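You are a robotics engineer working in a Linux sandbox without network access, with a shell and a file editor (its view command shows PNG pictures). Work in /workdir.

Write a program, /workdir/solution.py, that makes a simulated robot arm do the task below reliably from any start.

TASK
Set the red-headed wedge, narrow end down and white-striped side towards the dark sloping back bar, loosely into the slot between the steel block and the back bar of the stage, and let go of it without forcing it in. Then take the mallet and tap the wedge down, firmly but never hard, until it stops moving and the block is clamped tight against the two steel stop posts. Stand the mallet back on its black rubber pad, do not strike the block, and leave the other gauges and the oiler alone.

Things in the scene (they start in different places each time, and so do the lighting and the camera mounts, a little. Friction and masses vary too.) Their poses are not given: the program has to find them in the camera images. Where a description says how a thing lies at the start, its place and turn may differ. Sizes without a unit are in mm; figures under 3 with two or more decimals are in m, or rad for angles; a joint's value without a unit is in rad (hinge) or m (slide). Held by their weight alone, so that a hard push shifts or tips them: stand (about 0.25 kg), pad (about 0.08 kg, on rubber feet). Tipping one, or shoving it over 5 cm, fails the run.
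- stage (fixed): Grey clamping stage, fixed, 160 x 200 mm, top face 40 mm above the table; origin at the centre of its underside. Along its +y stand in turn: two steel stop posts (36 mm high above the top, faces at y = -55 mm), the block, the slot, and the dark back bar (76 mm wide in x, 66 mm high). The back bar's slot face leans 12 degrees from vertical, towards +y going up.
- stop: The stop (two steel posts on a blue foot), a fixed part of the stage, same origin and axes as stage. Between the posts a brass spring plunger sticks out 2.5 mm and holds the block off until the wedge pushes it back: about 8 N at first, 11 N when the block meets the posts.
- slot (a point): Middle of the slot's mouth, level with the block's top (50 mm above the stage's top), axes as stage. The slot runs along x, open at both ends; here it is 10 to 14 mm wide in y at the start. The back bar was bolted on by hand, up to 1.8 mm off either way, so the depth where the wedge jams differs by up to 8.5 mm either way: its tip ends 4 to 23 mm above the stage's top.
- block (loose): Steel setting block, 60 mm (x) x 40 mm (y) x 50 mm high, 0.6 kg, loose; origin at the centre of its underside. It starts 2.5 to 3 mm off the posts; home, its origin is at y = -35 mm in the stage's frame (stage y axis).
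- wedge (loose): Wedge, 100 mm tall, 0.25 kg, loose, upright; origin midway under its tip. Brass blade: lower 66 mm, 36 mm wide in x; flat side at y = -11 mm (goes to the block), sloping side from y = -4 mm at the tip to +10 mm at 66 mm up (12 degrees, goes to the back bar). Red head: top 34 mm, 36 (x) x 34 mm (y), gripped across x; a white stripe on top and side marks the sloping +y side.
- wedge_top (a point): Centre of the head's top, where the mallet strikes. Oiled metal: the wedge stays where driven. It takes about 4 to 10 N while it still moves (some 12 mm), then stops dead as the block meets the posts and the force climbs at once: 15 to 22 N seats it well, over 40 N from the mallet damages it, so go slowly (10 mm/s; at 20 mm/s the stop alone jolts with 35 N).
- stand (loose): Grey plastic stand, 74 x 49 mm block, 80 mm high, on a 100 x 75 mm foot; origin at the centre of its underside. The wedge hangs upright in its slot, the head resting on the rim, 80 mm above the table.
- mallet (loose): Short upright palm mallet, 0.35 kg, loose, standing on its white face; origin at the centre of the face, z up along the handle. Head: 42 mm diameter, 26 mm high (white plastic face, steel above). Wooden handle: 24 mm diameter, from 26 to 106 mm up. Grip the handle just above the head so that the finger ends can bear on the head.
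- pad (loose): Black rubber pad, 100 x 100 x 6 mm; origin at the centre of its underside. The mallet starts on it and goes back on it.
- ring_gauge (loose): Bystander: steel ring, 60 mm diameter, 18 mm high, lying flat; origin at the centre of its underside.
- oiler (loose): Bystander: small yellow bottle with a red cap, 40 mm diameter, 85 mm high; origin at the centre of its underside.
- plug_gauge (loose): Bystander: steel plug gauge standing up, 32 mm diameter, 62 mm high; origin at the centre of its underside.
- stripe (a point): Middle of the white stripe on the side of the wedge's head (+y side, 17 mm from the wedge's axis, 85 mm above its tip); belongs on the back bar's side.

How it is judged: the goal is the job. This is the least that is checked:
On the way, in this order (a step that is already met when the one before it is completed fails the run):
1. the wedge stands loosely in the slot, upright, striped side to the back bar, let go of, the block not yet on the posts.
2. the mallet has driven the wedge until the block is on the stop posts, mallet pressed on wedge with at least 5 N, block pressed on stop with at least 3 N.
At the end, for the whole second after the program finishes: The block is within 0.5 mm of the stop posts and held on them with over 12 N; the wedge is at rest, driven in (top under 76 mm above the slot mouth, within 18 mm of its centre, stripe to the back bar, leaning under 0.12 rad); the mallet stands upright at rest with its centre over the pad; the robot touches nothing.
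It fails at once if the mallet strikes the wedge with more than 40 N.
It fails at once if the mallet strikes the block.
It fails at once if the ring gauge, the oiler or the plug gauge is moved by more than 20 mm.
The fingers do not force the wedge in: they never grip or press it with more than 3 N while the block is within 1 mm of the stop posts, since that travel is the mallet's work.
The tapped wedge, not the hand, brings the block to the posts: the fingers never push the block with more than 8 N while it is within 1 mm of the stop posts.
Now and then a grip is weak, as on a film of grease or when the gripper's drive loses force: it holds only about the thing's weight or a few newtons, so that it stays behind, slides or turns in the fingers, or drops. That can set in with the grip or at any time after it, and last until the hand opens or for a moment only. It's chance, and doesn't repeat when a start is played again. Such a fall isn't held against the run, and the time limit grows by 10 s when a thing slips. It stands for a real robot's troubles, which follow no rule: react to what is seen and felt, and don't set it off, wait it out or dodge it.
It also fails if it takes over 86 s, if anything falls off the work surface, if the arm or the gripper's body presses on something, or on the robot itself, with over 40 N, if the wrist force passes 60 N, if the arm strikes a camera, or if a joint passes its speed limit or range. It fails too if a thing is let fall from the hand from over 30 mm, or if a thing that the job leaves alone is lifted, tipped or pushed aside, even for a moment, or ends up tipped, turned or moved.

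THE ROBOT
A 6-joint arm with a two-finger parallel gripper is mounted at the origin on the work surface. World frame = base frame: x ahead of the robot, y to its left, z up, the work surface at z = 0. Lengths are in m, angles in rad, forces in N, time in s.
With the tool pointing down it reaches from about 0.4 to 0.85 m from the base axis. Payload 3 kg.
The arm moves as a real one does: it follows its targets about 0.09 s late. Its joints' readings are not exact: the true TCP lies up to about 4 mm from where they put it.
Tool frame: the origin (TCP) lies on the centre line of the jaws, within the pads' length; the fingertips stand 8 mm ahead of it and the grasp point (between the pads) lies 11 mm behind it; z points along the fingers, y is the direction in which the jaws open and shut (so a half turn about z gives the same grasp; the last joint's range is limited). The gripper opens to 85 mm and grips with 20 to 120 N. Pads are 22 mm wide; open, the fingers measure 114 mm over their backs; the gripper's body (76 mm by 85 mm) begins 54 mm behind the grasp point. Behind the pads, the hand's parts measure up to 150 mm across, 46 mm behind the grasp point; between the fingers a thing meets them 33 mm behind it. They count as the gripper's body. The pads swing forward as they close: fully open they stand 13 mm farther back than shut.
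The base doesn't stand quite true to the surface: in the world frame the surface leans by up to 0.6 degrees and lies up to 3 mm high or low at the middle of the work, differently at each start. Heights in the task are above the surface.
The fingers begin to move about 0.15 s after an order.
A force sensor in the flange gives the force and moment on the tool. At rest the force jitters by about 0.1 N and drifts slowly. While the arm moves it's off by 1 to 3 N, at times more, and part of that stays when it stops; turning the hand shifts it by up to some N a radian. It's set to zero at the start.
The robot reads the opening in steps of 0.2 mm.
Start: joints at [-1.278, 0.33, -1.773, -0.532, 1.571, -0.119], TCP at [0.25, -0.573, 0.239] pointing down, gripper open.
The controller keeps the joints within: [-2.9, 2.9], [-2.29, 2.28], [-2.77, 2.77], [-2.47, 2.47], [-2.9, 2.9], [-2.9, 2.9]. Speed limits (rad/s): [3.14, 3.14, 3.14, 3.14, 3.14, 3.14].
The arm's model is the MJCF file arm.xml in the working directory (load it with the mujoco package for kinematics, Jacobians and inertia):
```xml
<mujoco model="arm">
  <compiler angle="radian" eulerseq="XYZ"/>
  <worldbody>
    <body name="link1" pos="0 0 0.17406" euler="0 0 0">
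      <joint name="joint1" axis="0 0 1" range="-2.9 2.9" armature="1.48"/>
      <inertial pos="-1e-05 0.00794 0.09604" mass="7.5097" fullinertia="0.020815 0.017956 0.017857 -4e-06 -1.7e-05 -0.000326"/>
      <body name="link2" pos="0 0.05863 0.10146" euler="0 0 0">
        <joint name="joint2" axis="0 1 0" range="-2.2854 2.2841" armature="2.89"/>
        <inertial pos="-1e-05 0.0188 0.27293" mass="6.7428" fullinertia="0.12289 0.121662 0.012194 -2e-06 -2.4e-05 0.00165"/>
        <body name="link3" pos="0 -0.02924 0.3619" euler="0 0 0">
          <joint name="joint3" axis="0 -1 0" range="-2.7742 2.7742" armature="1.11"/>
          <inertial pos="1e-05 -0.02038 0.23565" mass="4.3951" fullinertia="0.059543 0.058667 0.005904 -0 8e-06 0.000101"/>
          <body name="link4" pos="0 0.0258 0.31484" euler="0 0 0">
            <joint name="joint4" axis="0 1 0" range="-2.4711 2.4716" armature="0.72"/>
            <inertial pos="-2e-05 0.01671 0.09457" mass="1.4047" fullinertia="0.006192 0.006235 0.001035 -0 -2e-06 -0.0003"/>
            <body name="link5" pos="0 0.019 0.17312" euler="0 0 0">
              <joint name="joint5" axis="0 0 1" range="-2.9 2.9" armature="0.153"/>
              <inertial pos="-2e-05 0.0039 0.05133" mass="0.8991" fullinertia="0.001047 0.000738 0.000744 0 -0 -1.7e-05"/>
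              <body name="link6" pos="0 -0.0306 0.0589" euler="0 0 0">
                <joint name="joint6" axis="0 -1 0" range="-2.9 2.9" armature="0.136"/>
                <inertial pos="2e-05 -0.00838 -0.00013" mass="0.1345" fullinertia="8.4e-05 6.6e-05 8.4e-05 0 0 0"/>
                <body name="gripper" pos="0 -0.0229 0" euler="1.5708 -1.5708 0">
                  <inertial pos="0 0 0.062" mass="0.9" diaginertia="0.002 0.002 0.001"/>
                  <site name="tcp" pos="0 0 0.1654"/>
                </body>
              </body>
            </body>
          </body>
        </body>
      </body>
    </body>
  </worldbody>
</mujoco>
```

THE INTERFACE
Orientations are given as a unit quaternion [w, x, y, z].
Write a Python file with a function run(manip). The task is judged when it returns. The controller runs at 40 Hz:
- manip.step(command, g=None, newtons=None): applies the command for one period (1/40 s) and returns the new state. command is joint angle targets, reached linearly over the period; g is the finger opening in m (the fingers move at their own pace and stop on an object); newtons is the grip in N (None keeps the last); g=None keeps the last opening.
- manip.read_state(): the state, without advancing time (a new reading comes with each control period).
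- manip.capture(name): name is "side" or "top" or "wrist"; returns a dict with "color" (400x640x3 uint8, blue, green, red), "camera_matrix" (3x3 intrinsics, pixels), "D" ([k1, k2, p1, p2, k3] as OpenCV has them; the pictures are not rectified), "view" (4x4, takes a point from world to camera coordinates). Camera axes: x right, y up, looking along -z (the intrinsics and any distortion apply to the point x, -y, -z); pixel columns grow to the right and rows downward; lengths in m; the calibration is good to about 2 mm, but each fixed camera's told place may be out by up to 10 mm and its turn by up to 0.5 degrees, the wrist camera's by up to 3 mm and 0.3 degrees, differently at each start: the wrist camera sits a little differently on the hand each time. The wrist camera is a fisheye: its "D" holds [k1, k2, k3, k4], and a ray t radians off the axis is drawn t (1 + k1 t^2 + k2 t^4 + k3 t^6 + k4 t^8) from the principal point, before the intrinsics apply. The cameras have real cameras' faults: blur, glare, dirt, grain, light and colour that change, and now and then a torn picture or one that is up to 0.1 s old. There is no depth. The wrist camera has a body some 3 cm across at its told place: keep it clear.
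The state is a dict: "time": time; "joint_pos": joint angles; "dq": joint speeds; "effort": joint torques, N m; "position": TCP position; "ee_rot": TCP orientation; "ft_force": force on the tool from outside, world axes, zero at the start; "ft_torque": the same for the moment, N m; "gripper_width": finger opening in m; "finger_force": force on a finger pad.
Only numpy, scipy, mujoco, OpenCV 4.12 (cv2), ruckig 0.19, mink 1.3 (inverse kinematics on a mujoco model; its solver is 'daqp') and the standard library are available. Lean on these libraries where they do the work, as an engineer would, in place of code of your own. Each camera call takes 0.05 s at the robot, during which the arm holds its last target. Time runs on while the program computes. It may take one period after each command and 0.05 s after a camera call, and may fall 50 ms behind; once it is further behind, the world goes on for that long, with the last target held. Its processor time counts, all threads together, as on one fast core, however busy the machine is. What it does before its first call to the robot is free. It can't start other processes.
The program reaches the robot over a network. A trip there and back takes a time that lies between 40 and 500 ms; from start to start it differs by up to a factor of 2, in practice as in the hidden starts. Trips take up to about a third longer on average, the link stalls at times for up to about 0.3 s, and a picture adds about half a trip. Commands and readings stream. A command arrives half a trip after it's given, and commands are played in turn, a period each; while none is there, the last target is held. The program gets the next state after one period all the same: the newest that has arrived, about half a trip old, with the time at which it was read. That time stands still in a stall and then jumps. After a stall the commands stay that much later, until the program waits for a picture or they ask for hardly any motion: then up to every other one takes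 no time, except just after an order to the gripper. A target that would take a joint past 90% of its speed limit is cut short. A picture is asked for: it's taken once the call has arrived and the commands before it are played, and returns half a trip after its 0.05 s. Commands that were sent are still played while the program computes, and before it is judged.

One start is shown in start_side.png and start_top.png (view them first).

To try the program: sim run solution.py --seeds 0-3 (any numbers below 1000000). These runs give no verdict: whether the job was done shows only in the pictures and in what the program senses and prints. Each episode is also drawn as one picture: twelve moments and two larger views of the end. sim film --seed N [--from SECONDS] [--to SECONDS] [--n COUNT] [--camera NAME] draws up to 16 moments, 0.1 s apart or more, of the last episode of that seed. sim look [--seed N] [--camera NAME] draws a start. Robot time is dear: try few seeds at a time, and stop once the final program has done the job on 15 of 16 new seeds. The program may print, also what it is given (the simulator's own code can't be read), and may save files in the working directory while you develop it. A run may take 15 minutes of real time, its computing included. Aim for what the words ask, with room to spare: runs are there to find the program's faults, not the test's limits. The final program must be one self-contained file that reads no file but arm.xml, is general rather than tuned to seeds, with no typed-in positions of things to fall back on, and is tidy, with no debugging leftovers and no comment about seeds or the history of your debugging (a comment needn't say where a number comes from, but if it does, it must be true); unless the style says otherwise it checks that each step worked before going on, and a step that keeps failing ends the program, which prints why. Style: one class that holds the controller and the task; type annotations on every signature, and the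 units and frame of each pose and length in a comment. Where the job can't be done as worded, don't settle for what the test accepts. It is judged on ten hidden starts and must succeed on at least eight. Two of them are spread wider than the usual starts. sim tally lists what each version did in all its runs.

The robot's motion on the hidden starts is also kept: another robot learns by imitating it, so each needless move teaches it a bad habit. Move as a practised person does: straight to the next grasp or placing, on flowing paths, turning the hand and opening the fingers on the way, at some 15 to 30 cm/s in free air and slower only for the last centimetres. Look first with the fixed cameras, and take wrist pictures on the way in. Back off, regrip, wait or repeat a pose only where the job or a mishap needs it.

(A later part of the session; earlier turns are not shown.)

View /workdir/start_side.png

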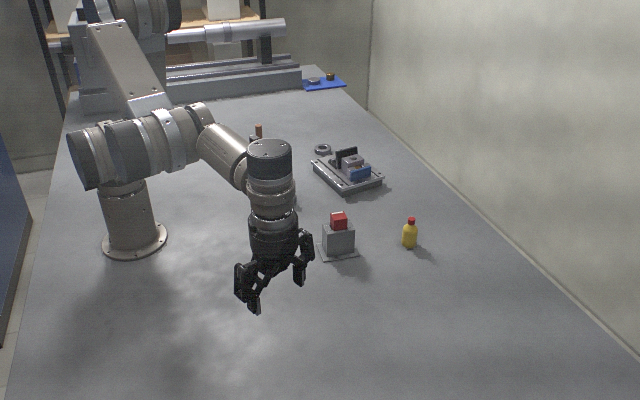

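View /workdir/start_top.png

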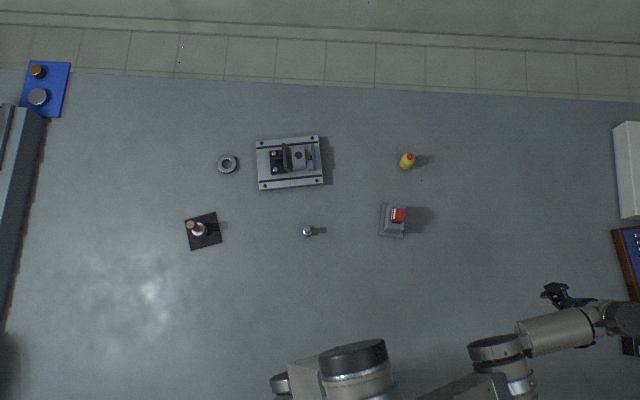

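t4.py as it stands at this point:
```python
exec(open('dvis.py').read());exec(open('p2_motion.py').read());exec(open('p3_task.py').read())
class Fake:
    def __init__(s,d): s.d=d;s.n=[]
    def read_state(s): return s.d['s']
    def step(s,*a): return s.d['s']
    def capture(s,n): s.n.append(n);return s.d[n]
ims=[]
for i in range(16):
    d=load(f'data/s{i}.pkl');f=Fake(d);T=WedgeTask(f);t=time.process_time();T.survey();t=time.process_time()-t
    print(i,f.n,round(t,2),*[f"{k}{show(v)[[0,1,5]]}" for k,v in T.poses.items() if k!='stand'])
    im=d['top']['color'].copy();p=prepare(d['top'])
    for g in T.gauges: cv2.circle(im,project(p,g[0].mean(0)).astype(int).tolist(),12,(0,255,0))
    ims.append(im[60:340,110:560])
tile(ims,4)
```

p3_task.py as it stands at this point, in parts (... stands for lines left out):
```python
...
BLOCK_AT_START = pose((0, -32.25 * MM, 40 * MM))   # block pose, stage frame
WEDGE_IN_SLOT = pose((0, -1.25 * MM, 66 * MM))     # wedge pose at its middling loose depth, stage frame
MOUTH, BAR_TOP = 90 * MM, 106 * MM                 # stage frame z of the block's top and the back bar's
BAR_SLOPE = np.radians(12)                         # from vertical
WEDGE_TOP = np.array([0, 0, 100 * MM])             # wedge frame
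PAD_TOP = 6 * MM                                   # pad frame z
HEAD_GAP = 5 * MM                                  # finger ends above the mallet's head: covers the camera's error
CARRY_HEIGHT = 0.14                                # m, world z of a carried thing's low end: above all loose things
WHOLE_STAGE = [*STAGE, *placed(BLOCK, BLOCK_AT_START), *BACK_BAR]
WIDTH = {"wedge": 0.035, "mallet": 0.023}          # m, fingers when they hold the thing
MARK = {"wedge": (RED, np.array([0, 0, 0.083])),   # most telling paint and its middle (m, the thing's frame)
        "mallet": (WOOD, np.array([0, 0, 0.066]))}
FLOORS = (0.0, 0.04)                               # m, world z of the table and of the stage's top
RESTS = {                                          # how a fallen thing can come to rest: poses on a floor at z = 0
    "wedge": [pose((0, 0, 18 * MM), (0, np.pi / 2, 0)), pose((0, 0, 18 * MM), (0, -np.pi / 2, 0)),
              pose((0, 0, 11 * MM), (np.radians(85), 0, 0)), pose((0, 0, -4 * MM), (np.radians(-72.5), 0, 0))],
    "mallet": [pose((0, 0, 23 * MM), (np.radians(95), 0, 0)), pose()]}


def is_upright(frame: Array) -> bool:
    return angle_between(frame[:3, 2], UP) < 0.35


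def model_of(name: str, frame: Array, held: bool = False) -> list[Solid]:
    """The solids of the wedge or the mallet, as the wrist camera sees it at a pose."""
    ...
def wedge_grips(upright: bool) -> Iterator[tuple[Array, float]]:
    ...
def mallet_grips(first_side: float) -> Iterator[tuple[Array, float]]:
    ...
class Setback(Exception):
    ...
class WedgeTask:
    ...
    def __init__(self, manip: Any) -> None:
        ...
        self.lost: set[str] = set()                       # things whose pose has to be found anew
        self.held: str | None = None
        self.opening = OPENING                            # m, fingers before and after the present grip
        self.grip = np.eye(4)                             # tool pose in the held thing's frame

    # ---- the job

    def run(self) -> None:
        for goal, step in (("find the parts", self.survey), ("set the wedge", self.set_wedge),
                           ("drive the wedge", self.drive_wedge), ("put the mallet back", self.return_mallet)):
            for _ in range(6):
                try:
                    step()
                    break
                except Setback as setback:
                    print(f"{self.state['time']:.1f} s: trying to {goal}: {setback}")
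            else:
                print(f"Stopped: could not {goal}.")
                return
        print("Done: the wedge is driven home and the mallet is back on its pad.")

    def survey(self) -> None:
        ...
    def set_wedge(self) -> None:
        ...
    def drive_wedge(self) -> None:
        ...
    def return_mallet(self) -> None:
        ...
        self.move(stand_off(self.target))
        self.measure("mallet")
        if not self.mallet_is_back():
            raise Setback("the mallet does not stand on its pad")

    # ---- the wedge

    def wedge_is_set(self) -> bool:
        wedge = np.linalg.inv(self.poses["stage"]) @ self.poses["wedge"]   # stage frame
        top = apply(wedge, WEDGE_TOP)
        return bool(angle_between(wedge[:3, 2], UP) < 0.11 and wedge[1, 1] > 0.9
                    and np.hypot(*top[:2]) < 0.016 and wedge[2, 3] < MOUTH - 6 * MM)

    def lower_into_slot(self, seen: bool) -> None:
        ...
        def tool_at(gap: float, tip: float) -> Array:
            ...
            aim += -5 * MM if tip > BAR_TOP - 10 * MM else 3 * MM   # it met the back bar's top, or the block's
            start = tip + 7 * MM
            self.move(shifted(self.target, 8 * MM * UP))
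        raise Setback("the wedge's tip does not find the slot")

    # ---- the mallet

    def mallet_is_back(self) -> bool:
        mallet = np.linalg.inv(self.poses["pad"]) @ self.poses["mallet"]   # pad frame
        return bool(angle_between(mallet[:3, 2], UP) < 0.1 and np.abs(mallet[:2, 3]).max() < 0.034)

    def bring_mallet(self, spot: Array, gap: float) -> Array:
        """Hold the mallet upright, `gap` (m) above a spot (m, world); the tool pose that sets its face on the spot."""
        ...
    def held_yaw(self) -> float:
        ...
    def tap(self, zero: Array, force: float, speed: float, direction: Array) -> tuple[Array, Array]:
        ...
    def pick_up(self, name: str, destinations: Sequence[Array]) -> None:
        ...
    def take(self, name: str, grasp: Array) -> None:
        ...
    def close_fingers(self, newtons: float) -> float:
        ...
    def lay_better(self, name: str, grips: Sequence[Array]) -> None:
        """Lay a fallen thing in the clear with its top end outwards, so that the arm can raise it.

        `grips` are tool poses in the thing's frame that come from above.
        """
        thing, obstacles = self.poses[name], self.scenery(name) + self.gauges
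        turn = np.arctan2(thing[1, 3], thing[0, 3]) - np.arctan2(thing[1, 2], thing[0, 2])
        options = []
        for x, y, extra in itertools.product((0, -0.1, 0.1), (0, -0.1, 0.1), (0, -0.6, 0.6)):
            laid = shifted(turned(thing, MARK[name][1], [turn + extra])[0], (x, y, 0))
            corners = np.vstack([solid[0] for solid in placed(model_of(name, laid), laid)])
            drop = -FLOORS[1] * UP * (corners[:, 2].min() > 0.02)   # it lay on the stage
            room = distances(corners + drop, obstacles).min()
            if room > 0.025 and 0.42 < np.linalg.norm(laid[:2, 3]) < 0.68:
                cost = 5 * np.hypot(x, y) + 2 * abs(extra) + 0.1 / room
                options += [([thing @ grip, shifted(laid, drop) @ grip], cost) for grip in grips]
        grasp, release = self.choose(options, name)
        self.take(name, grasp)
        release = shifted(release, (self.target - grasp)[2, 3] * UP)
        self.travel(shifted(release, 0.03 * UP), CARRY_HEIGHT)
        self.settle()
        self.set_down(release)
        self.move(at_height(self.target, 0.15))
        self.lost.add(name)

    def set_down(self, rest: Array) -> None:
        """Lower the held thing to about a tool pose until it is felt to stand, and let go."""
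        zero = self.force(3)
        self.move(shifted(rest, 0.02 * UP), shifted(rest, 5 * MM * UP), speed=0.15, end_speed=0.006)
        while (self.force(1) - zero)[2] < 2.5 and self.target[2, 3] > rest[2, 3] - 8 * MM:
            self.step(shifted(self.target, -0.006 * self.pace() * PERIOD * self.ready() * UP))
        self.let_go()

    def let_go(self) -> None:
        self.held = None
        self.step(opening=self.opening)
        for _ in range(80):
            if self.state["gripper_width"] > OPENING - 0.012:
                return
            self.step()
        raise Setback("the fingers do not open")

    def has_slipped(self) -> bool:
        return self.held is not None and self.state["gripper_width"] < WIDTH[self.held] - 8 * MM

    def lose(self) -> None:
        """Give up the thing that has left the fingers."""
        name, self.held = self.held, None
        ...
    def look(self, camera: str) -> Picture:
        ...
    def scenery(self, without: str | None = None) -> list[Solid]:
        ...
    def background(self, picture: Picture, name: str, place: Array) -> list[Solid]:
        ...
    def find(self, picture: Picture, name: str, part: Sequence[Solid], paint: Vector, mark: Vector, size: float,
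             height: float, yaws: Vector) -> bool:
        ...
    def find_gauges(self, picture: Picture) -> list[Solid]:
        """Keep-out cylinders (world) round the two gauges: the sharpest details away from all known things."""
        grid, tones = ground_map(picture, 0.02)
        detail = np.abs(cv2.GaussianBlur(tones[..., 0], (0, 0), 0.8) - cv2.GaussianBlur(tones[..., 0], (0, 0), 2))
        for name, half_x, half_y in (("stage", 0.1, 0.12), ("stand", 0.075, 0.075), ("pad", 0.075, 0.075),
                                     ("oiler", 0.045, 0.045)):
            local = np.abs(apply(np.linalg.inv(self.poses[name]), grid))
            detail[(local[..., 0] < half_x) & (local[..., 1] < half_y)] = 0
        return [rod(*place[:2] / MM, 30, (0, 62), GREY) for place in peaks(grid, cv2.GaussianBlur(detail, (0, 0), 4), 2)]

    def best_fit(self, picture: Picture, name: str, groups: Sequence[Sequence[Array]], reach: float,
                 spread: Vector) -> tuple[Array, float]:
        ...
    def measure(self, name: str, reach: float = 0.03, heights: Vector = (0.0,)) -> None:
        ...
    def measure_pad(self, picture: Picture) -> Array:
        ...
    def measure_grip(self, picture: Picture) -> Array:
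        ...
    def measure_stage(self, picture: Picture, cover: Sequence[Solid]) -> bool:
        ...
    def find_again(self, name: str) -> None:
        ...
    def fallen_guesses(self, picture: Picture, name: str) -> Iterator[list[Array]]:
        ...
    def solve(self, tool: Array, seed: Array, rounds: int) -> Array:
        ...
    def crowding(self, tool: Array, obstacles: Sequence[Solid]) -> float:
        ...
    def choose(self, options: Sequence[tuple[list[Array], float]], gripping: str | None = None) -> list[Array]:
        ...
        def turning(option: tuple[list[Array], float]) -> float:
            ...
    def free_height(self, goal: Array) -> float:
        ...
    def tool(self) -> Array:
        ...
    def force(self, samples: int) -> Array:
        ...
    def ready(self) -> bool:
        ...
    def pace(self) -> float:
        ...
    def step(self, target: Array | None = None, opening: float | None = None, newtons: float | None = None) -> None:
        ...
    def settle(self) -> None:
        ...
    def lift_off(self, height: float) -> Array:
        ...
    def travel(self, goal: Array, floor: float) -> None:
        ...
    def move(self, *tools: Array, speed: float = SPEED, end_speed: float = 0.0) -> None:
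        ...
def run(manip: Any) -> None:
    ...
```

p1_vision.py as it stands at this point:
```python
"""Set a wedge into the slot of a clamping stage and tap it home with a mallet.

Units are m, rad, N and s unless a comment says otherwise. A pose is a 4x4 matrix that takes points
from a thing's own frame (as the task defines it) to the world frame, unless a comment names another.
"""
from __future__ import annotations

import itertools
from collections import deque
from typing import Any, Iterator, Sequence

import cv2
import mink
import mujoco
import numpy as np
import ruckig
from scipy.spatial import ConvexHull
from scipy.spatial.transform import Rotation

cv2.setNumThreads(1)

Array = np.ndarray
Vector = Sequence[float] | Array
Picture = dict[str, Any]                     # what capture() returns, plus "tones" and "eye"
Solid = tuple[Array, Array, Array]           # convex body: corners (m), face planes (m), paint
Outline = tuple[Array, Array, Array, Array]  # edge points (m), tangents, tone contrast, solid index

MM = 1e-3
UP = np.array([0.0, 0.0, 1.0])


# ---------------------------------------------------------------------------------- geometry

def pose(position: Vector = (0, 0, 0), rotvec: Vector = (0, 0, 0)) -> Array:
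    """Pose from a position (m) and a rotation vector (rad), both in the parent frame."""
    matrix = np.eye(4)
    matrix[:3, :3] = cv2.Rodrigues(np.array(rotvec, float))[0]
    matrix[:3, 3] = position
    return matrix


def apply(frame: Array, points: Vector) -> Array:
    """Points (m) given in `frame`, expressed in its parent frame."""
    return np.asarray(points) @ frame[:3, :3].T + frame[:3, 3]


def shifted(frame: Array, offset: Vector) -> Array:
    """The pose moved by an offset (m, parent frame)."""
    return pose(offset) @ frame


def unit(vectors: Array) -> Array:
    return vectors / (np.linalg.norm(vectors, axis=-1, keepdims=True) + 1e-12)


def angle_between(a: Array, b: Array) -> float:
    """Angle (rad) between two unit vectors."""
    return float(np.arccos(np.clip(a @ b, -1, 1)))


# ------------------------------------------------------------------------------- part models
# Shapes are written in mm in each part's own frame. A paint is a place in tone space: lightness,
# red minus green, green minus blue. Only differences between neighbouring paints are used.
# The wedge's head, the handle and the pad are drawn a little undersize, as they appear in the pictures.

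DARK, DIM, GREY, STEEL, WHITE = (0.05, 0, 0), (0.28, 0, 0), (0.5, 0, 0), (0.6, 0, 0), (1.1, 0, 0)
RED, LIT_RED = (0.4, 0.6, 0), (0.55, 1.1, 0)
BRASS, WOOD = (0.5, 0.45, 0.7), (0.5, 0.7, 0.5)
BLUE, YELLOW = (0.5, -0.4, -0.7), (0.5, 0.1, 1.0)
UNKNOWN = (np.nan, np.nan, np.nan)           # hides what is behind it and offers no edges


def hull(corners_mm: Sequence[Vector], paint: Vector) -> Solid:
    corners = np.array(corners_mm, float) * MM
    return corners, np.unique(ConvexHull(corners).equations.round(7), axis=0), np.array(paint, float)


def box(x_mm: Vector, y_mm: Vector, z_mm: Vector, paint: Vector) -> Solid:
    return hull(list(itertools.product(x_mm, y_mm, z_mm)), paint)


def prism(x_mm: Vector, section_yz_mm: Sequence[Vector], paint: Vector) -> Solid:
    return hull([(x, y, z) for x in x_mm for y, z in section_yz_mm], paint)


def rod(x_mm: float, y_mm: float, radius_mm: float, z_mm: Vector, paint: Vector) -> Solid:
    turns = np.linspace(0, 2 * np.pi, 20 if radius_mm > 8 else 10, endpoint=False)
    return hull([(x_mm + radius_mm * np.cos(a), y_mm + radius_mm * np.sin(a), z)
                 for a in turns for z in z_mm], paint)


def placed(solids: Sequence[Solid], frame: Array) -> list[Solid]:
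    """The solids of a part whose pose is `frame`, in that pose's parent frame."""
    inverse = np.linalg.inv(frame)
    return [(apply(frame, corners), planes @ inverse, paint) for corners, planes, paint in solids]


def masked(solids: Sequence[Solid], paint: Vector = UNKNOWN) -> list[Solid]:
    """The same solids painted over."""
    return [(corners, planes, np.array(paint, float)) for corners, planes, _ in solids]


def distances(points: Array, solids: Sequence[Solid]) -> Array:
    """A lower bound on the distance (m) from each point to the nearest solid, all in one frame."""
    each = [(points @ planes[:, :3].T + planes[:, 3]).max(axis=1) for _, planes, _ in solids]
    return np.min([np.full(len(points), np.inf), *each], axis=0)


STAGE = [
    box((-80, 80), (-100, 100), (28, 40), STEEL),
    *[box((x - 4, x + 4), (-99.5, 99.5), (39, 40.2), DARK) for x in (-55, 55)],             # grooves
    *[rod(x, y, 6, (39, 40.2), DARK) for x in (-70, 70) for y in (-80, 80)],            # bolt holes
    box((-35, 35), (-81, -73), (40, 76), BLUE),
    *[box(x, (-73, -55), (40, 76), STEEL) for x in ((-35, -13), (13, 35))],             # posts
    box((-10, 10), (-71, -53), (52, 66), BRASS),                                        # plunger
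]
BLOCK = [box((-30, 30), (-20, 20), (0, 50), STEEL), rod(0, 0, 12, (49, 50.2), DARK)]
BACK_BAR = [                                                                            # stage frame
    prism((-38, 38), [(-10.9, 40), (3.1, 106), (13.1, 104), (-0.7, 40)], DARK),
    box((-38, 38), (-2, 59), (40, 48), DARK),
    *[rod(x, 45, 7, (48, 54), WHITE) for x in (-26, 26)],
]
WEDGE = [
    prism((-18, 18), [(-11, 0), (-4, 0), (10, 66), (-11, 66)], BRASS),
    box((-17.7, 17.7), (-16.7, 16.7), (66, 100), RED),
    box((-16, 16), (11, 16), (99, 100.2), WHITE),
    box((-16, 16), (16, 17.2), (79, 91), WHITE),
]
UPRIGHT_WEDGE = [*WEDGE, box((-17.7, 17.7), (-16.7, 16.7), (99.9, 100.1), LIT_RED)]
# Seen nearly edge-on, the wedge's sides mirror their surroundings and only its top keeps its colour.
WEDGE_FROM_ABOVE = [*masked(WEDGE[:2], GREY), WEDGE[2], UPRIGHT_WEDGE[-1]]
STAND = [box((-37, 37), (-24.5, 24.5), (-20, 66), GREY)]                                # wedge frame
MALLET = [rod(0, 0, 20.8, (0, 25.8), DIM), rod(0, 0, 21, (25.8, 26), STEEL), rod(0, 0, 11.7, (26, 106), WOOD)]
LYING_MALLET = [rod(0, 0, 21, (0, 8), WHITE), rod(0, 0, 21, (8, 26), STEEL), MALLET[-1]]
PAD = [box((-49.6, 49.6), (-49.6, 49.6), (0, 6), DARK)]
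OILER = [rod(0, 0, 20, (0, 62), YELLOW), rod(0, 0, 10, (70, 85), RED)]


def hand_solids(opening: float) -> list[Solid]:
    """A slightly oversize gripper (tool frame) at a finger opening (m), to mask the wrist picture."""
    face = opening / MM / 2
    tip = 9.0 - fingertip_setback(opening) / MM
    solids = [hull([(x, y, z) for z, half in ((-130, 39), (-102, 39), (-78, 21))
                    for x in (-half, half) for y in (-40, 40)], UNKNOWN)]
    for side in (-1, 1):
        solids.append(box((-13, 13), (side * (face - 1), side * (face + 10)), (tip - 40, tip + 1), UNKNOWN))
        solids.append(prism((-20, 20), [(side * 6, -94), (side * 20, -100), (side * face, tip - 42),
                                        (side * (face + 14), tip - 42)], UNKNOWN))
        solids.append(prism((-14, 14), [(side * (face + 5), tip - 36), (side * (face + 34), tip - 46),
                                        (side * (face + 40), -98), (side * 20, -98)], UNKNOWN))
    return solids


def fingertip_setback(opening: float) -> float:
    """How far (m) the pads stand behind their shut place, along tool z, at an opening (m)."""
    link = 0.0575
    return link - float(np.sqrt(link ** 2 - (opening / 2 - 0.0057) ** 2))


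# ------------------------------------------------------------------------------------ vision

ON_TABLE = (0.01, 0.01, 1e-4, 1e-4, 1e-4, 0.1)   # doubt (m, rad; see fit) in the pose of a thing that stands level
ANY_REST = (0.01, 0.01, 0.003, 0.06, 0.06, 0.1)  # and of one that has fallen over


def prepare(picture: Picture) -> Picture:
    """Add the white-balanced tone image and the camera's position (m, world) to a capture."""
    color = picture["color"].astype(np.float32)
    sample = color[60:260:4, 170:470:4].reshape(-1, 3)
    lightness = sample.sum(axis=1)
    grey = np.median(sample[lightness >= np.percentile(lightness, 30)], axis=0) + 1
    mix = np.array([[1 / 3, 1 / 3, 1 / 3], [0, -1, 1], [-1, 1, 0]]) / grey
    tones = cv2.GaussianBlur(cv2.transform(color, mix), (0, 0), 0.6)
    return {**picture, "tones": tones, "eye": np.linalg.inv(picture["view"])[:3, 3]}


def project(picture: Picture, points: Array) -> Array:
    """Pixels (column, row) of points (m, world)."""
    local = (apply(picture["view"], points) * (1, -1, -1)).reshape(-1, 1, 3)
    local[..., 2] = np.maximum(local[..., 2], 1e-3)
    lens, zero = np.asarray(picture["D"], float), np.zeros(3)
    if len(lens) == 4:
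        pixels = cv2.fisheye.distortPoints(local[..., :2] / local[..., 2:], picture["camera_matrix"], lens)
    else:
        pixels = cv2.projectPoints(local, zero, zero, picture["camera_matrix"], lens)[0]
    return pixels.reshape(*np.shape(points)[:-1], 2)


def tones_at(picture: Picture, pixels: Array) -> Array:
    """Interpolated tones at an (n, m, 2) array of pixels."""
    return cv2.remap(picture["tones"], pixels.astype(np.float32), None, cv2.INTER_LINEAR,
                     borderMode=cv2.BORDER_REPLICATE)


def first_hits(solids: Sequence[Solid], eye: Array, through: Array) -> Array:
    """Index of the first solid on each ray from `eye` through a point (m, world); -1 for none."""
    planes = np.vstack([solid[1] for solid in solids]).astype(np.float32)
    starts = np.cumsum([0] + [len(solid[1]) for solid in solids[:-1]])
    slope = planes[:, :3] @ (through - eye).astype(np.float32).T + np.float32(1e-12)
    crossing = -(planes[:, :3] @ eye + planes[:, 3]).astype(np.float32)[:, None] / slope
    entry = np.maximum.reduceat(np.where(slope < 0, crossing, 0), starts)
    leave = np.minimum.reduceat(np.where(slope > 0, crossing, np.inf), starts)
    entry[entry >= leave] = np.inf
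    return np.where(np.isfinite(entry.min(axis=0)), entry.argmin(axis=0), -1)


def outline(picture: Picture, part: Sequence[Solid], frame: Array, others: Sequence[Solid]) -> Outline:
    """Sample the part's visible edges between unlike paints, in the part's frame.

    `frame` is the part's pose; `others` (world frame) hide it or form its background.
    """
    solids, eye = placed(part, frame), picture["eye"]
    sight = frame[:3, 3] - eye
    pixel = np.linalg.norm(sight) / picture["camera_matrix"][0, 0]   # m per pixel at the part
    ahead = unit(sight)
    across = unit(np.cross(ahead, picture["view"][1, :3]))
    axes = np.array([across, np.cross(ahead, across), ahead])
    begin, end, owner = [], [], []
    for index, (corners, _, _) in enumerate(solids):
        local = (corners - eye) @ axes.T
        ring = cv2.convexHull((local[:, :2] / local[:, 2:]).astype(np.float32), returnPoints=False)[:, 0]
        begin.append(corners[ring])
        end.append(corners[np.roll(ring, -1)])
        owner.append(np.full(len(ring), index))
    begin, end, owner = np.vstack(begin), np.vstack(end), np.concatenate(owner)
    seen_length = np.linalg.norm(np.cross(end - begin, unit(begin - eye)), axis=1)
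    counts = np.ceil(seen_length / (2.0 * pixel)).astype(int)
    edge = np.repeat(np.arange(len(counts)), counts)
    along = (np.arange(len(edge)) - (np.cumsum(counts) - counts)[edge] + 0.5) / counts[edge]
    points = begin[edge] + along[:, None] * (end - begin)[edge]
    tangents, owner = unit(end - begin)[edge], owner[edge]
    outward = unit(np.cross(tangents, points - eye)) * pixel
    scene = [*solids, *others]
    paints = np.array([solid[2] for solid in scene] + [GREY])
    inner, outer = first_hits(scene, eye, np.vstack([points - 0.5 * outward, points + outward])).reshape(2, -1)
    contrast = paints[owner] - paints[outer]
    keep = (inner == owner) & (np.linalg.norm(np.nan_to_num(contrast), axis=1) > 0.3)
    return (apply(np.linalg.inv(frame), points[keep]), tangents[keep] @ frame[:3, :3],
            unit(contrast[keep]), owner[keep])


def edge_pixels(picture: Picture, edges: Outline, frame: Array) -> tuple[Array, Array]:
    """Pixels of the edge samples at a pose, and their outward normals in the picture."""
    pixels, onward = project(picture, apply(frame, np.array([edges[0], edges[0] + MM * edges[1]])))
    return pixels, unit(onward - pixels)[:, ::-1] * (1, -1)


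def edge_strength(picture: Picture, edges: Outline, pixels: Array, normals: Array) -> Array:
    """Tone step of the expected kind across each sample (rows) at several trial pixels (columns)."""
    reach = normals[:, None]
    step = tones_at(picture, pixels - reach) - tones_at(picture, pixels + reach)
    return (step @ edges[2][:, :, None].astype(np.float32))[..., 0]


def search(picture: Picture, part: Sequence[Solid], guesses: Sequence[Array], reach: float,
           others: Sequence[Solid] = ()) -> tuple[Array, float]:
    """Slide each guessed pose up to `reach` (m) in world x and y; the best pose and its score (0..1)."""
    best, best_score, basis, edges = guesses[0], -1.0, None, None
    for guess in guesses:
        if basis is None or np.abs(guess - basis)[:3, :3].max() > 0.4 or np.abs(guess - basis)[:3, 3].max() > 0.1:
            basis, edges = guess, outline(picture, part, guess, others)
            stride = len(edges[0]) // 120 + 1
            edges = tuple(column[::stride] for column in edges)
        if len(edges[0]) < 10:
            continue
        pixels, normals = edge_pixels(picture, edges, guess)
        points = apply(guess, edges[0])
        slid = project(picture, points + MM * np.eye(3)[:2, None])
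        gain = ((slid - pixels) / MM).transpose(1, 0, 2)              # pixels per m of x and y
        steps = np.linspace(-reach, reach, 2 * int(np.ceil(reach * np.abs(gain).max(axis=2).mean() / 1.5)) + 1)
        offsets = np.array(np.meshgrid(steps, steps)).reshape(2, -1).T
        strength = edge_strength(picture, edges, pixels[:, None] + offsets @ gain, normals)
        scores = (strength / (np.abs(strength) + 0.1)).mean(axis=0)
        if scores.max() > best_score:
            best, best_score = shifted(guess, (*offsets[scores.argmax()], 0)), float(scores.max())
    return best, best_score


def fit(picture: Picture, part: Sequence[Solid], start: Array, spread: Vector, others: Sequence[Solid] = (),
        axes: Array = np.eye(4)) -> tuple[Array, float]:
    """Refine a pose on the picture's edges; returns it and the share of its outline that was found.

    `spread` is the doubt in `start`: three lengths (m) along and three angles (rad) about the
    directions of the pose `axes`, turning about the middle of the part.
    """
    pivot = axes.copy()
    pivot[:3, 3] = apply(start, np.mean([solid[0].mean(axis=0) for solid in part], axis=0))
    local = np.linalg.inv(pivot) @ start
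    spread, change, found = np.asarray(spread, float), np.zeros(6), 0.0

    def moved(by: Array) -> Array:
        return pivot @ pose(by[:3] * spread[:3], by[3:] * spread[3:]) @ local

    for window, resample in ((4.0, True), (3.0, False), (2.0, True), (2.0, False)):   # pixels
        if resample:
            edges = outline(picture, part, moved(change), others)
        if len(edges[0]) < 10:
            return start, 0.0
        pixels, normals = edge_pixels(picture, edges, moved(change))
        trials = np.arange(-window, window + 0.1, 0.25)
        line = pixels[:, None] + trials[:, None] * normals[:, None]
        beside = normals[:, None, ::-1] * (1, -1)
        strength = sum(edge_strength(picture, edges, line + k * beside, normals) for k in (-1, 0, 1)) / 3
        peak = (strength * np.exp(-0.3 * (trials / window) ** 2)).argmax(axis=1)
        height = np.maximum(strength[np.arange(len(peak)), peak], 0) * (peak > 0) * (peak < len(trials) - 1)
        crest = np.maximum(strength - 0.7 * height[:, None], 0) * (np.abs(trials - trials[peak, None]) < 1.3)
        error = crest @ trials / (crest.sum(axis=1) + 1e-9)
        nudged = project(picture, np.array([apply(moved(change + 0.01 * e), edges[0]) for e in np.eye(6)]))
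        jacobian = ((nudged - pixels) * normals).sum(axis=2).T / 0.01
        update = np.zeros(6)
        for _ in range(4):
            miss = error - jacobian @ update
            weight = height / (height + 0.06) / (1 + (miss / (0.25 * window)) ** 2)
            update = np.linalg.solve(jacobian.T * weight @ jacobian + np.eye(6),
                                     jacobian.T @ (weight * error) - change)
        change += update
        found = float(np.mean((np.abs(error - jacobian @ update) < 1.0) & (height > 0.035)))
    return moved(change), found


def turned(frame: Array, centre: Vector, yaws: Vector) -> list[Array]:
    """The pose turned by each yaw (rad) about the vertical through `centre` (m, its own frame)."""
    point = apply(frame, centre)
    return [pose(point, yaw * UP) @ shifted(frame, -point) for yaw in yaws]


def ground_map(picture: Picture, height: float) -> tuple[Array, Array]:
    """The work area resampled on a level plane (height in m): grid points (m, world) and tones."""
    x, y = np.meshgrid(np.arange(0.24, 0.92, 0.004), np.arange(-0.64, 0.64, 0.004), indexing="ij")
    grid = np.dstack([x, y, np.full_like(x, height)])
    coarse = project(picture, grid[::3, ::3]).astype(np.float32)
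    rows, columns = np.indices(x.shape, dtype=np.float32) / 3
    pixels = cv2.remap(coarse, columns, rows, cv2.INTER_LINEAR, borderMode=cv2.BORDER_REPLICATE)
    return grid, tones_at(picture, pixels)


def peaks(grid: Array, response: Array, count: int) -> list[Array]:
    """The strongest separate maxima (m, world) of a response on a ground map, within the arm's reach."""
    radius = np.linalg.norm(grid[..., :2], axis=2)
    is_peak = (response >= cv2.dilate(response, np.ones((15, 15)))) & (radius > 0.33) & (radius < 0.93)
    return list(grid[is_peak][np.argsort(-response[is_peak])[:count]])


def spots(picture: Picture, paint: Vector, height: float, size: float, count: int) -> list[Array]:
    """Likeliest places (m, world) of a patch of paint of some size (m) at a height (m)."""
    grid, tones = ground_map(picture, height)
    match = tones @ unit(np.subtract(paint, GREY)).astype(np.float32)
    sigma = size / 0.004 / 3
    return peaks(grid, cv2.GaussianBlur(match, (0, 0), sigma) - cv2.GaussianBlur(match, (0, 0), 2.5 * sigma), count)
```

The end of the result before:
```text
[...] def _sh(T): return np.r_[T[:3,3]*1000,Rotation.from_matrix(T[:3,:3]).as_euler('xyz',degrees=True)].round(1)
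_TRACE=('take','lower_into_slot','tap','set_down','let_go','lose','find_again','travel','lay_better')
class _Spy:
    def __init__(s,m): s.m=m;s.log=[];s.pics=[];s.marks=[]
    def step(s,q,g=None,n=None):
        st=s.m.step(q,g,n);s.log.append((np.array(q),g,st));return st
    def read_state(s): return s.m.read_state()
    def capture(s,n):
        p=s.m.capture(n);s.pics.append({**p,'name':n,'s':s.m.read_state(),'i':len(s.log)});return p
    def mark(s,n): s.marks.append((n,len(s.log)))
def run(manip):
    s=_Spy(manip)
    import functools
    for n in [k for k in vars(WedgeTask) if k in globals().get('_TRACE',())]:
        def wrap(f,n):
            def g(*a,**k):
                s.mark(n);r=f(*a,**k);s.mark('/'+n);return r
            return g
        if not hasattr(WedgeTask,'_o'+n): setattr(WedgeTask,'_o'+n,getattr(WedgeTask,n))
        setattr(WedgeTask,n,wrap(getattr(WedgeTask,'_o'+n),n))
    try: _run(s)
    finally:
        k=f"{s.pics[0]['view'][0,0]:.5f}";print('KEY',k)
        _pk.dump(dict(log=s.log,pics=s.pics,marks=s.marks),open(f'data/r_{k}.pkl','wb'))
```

```bash
cd /workdir && python - <<'P'
s=open('p3_task.py').read()
a='''        thing, obstacles = self.poses[name], self.scenery(name) + self.gauges
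        turn = np.arctan2'''
b='''        self.lost.add(name)   # whatever comes of this, it needs a fresh look afterwards
        thing, obstacles = self.poses[name], self.scenery(name) + self.gauges
        turn = np.arctan2'''
assert a in s; s=s.replace(a,b)
a='''        self.move(at_height(self.target, 0.15))
        self.lost.add(name)
'''
assert a in s; s=s.replace(a,'''        self.move(at_height(self.target, 0.15))
''')
a='''        return [rod(*place[:2] / MM, 30, (0, 62), GREY) for place in peaks(grid, cv2.GaussianBlur(detail, (0, 0), 4), 2)]
'''
b='''        places = peaks(grid, cv2.GaussianBlur(detail, (0, 0), 4), 2)
        return [rod(*place[:2] / MM, 30, (0, 62), GREY) for place in places]
'''
assert a in s; s=s.replace(a,b)
open('p3_task.py','w').write(s)
P
cat > build.sh <<'E'
#!/bin/bash
cat p1_vision.py p2_motion.py p3_task.py | grep -v "DBG" > solution.py
python -m py_compile solution.py && awk 'length>120{print FILENAME": "FNR}' solution.py
python - <<'P'
import ast,re
src=open('solution.py').read(); t=ast.parse(src)
for n in ast.walk(t):
    if isinstance(n,ast.FunctionDef):
        if n.returns is None or any(a.annotation is None and a.arg!='self' for a in n.args.args): print('annot',n.name)
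        if not ast.get_docstring(n): print('nodoc',n.name,end='; ')
print()
names=set(n.id for n in ast.walk(t) if isinstance(n,ast.Name) and isinstance(n.ctx,ast.Store))|set(n.name for n in ast.walk(t) if isinstance(n,ast.FunctionDef))|set(a.asname or a.name for n in ast.walk(t) if isinstance(n,(ast.Import,ast.ImportFrom)) for a in n.names)
for k in sorted(names):
    if len(re.findall(r'\b'+k+r'\b',src))<2: print('unused',k)
P
E
chmod +x build.sh; ./build.sh; wc -l solution.py; sim tally | tail -20
```

```text
nodoc unit; nodoc hull; nodoc box; nodoc prism; nodoc rod; nodoc is_upright; nodoc run; nodoc moved; nodoc __init__; nodoc run; nodoc wedge_is_set; nodoc mallet_is_back; nodoc let_go; nodoc has_slipped; nodoc turning; 
unused __init__
unused annotations
1169 solution.py
versions 1-6: 30 runs
version 7, dev.py: 6 runs, on seeds 5,8-12; peak wrist force 23 N, highest fall 0 mm, largest shift of a thing to be left alone 4 mm
version 8, dev.py: 4 runs, on seeds 0-3; peak wrist force 20 N, highest fall 118 mm, largest shift of a thing to be left alone 3 mm
version 9, dev.py: 2 runs, on seeds 0-1; peak wrist force 20 N, highest fall 108 mm, largest shift of a thing to be left alone 4 mm
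version 10, dev.py: 3 runs, on seeds 2-4; peak wrist force 21 N, highest fall 175 mm, largest shift of a thing to be left alone 3 mm
version 11, dev.py: 4 runs, on seeds 3-6; peak wrist force 52 N, highest fall 172 mm, largest shift of a thing to be left alone 4 mm
version 12, dev.py: 2 runs, on seeds 7,13; peak wrist force 4 N, highest fall 0 mm, largest shift of a thing to be left alone 0 mm
version 13, dev.py: 2 runs, on seeds 14-15; peak wrist force 4 N, highest fall 0 mm, largest shift of a thing to be left alone 0 mm
version 14, dev.py: 2 runs, on seeds 7,13; peak wrist force 21 N, highest fall 0 mm, largest shift of a thing to be left alone 4 mm
version 15, dev.py: 2 runs, on seeds 14-15; peak wrist force 28 N, highest fall 154 mm, largest shift of a thing to be left alone 2 mm
version 16, dev.py: 1 runs, on seeds 15; peak wrist force 21 N, highest fall 1 mm, largest shift of a thing to be left alone 2 mm
version 17, dev.py: 3 runs, on seeds 1,16-17; peak wrist force 19 N, highest fall 111 mm, largest shift of a thing to be left alone 3 mm
version 18, dev.py: 2 runs, on seeds 18-19; peak wrist force 20 N, highest fall 192 mm, largest shift of a thing to be left alone 3 mm
The program as it stands hasn't run.
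```

```bash
cd /workdir && python - <<'P'
def sub(f,pairs):
    s=open(f).read()
    for a,b in pairs:
        assert s.count(a)==1,a
        s=s.replace(a,b)
    open(f,'w').write(s)
def doc(sig,text,ind=4): return (sig+"\n", sig+"\n"+" "*ind+'"""'+text+'"""\n')
sub('p1_vision.py',[
 doc("def hull(corners_mm: Sequence[Vector], paint: Vector) -> Solid:","The convex solid round some corners (mm, the part's frame)."),
 doc("def box(x_mm: Vector, y_mm: Vector, z_mm: Vector, paint: Vector) -> Solid:","A box between pairs of bounds (mm, the part's frame)."),
 doc("def prism(x_mm: Vector, section_yz_mm: Sequence[Vector], paint: Vector) -> Solid:","A convex section drawn out between two bounds in x (mm, the part's frame)."),
 doc("def rod(x_mm: float, y_mm: float, radius_mm: float, z_mm: Vector, paint: Vector) -> Solid:","An upright cylinder between two bounds in z (mm, the part's frame)."),
 doc("    def moved(by: Array) -> Array:","The part's pose after a change given in units of `spread`.",8),
])
sub('p3_task.py',[
 doc("def is_upright(frame: Array) -> bool:","Whether a thing at this pose (world) stands, as against lying."),
 doc("    def run(self) -> None:","Do the steps in turn; each checks its result, and is tried again after a setback.",8),
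 doc("    def wedge_is_set(self) -> bool:","Whether the wedge was last seen upright in the slot with its stripe to the back bar.",8),
 doc("    def mallet_is_back(self) -> bool:","Whether the mallet was last seen upright on its pad.",8),
 doc("    def let_go(self) -> None:","Open the fingers until they are clear of the thing.",8),
 doc("    def has_slipped(self) -> bool:","Whether the fingers have closed in on a thing that they should be holding.",8),
])
P
./build.sh; sim run solution.py --seeds 100-103
```

```text
nodoc unit; nodoc run; nodoc __init__; nodoc turning; 
unused __init__
unused annotations
seed 100: ran (31.39 s, 0.29 s of it while the program computed)
  peaks (forces smoothed over 0.04 s; joint_speed as a share of its limit): {'wrist_N': 18.29, 'joint_speed': 0.6}
  printed:
    The wedge slid 11.9 mm under 7 N; the last tap, of 21 N, moved it 0.1 mm.
    Done: the wedge is driven home and the mallet is back on its pad.
seed 101: ran (32.18 s, 0.42 s of it while the program computed)
  peaks (forces smoothed over 0.04 s; joint_speed as a share of its limit): {'wrist_N': 18.72, 'joint_speed': 0.45}
  printed:
    The wedge slid 10.9 mm under 7 N; the last tap, of 21 N, moved it 0.0 mm.
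    Done: the wedge is driven home and the mallet is back on its pad.
seed 102: ran (29.88 s, 0.3 s of it while the program computed)
  peaks (forces smoothed over 0.04 s; joint_speed as a share of its limit): {'wrist_N': 16.68, 'joint_speed': 0.41}
  printed:
    The wedge slid 11.9 mm under 6 N; the last tap, of 20 N, moved it 0.1 mm.
    Done: the wedge is driven home and the mallet is back on its pad.
seed 103: ran (31.22 s, 0.31 s of it while the program computed)
  peaks (forces smoothed over 0.04 s; joint_speed as a share of its limit): {'wrist_N': 16.49, 'joint_speed': 0.49}
  printed:
    The wedge slid 10.6 mm under 7 N; the last tap, of 19 N, moved it 0.0 mm.
    Done: the wedge is driven home and the mallet is back on its pad.
seed 100 drawn, picture: /workdir/pics/film_67_100.png
seed 101 drawn, picture: /workdir/pics/film_67_101.png
seed 102 drawn, picture: /workdir/pics/film_67_102.png
seed 103 drawn, picture: /workdir/pics/film_67_103.png
4 run
```

View /workdir/pics/film_67_100.png

View /workdir/pics/film_67_103.png

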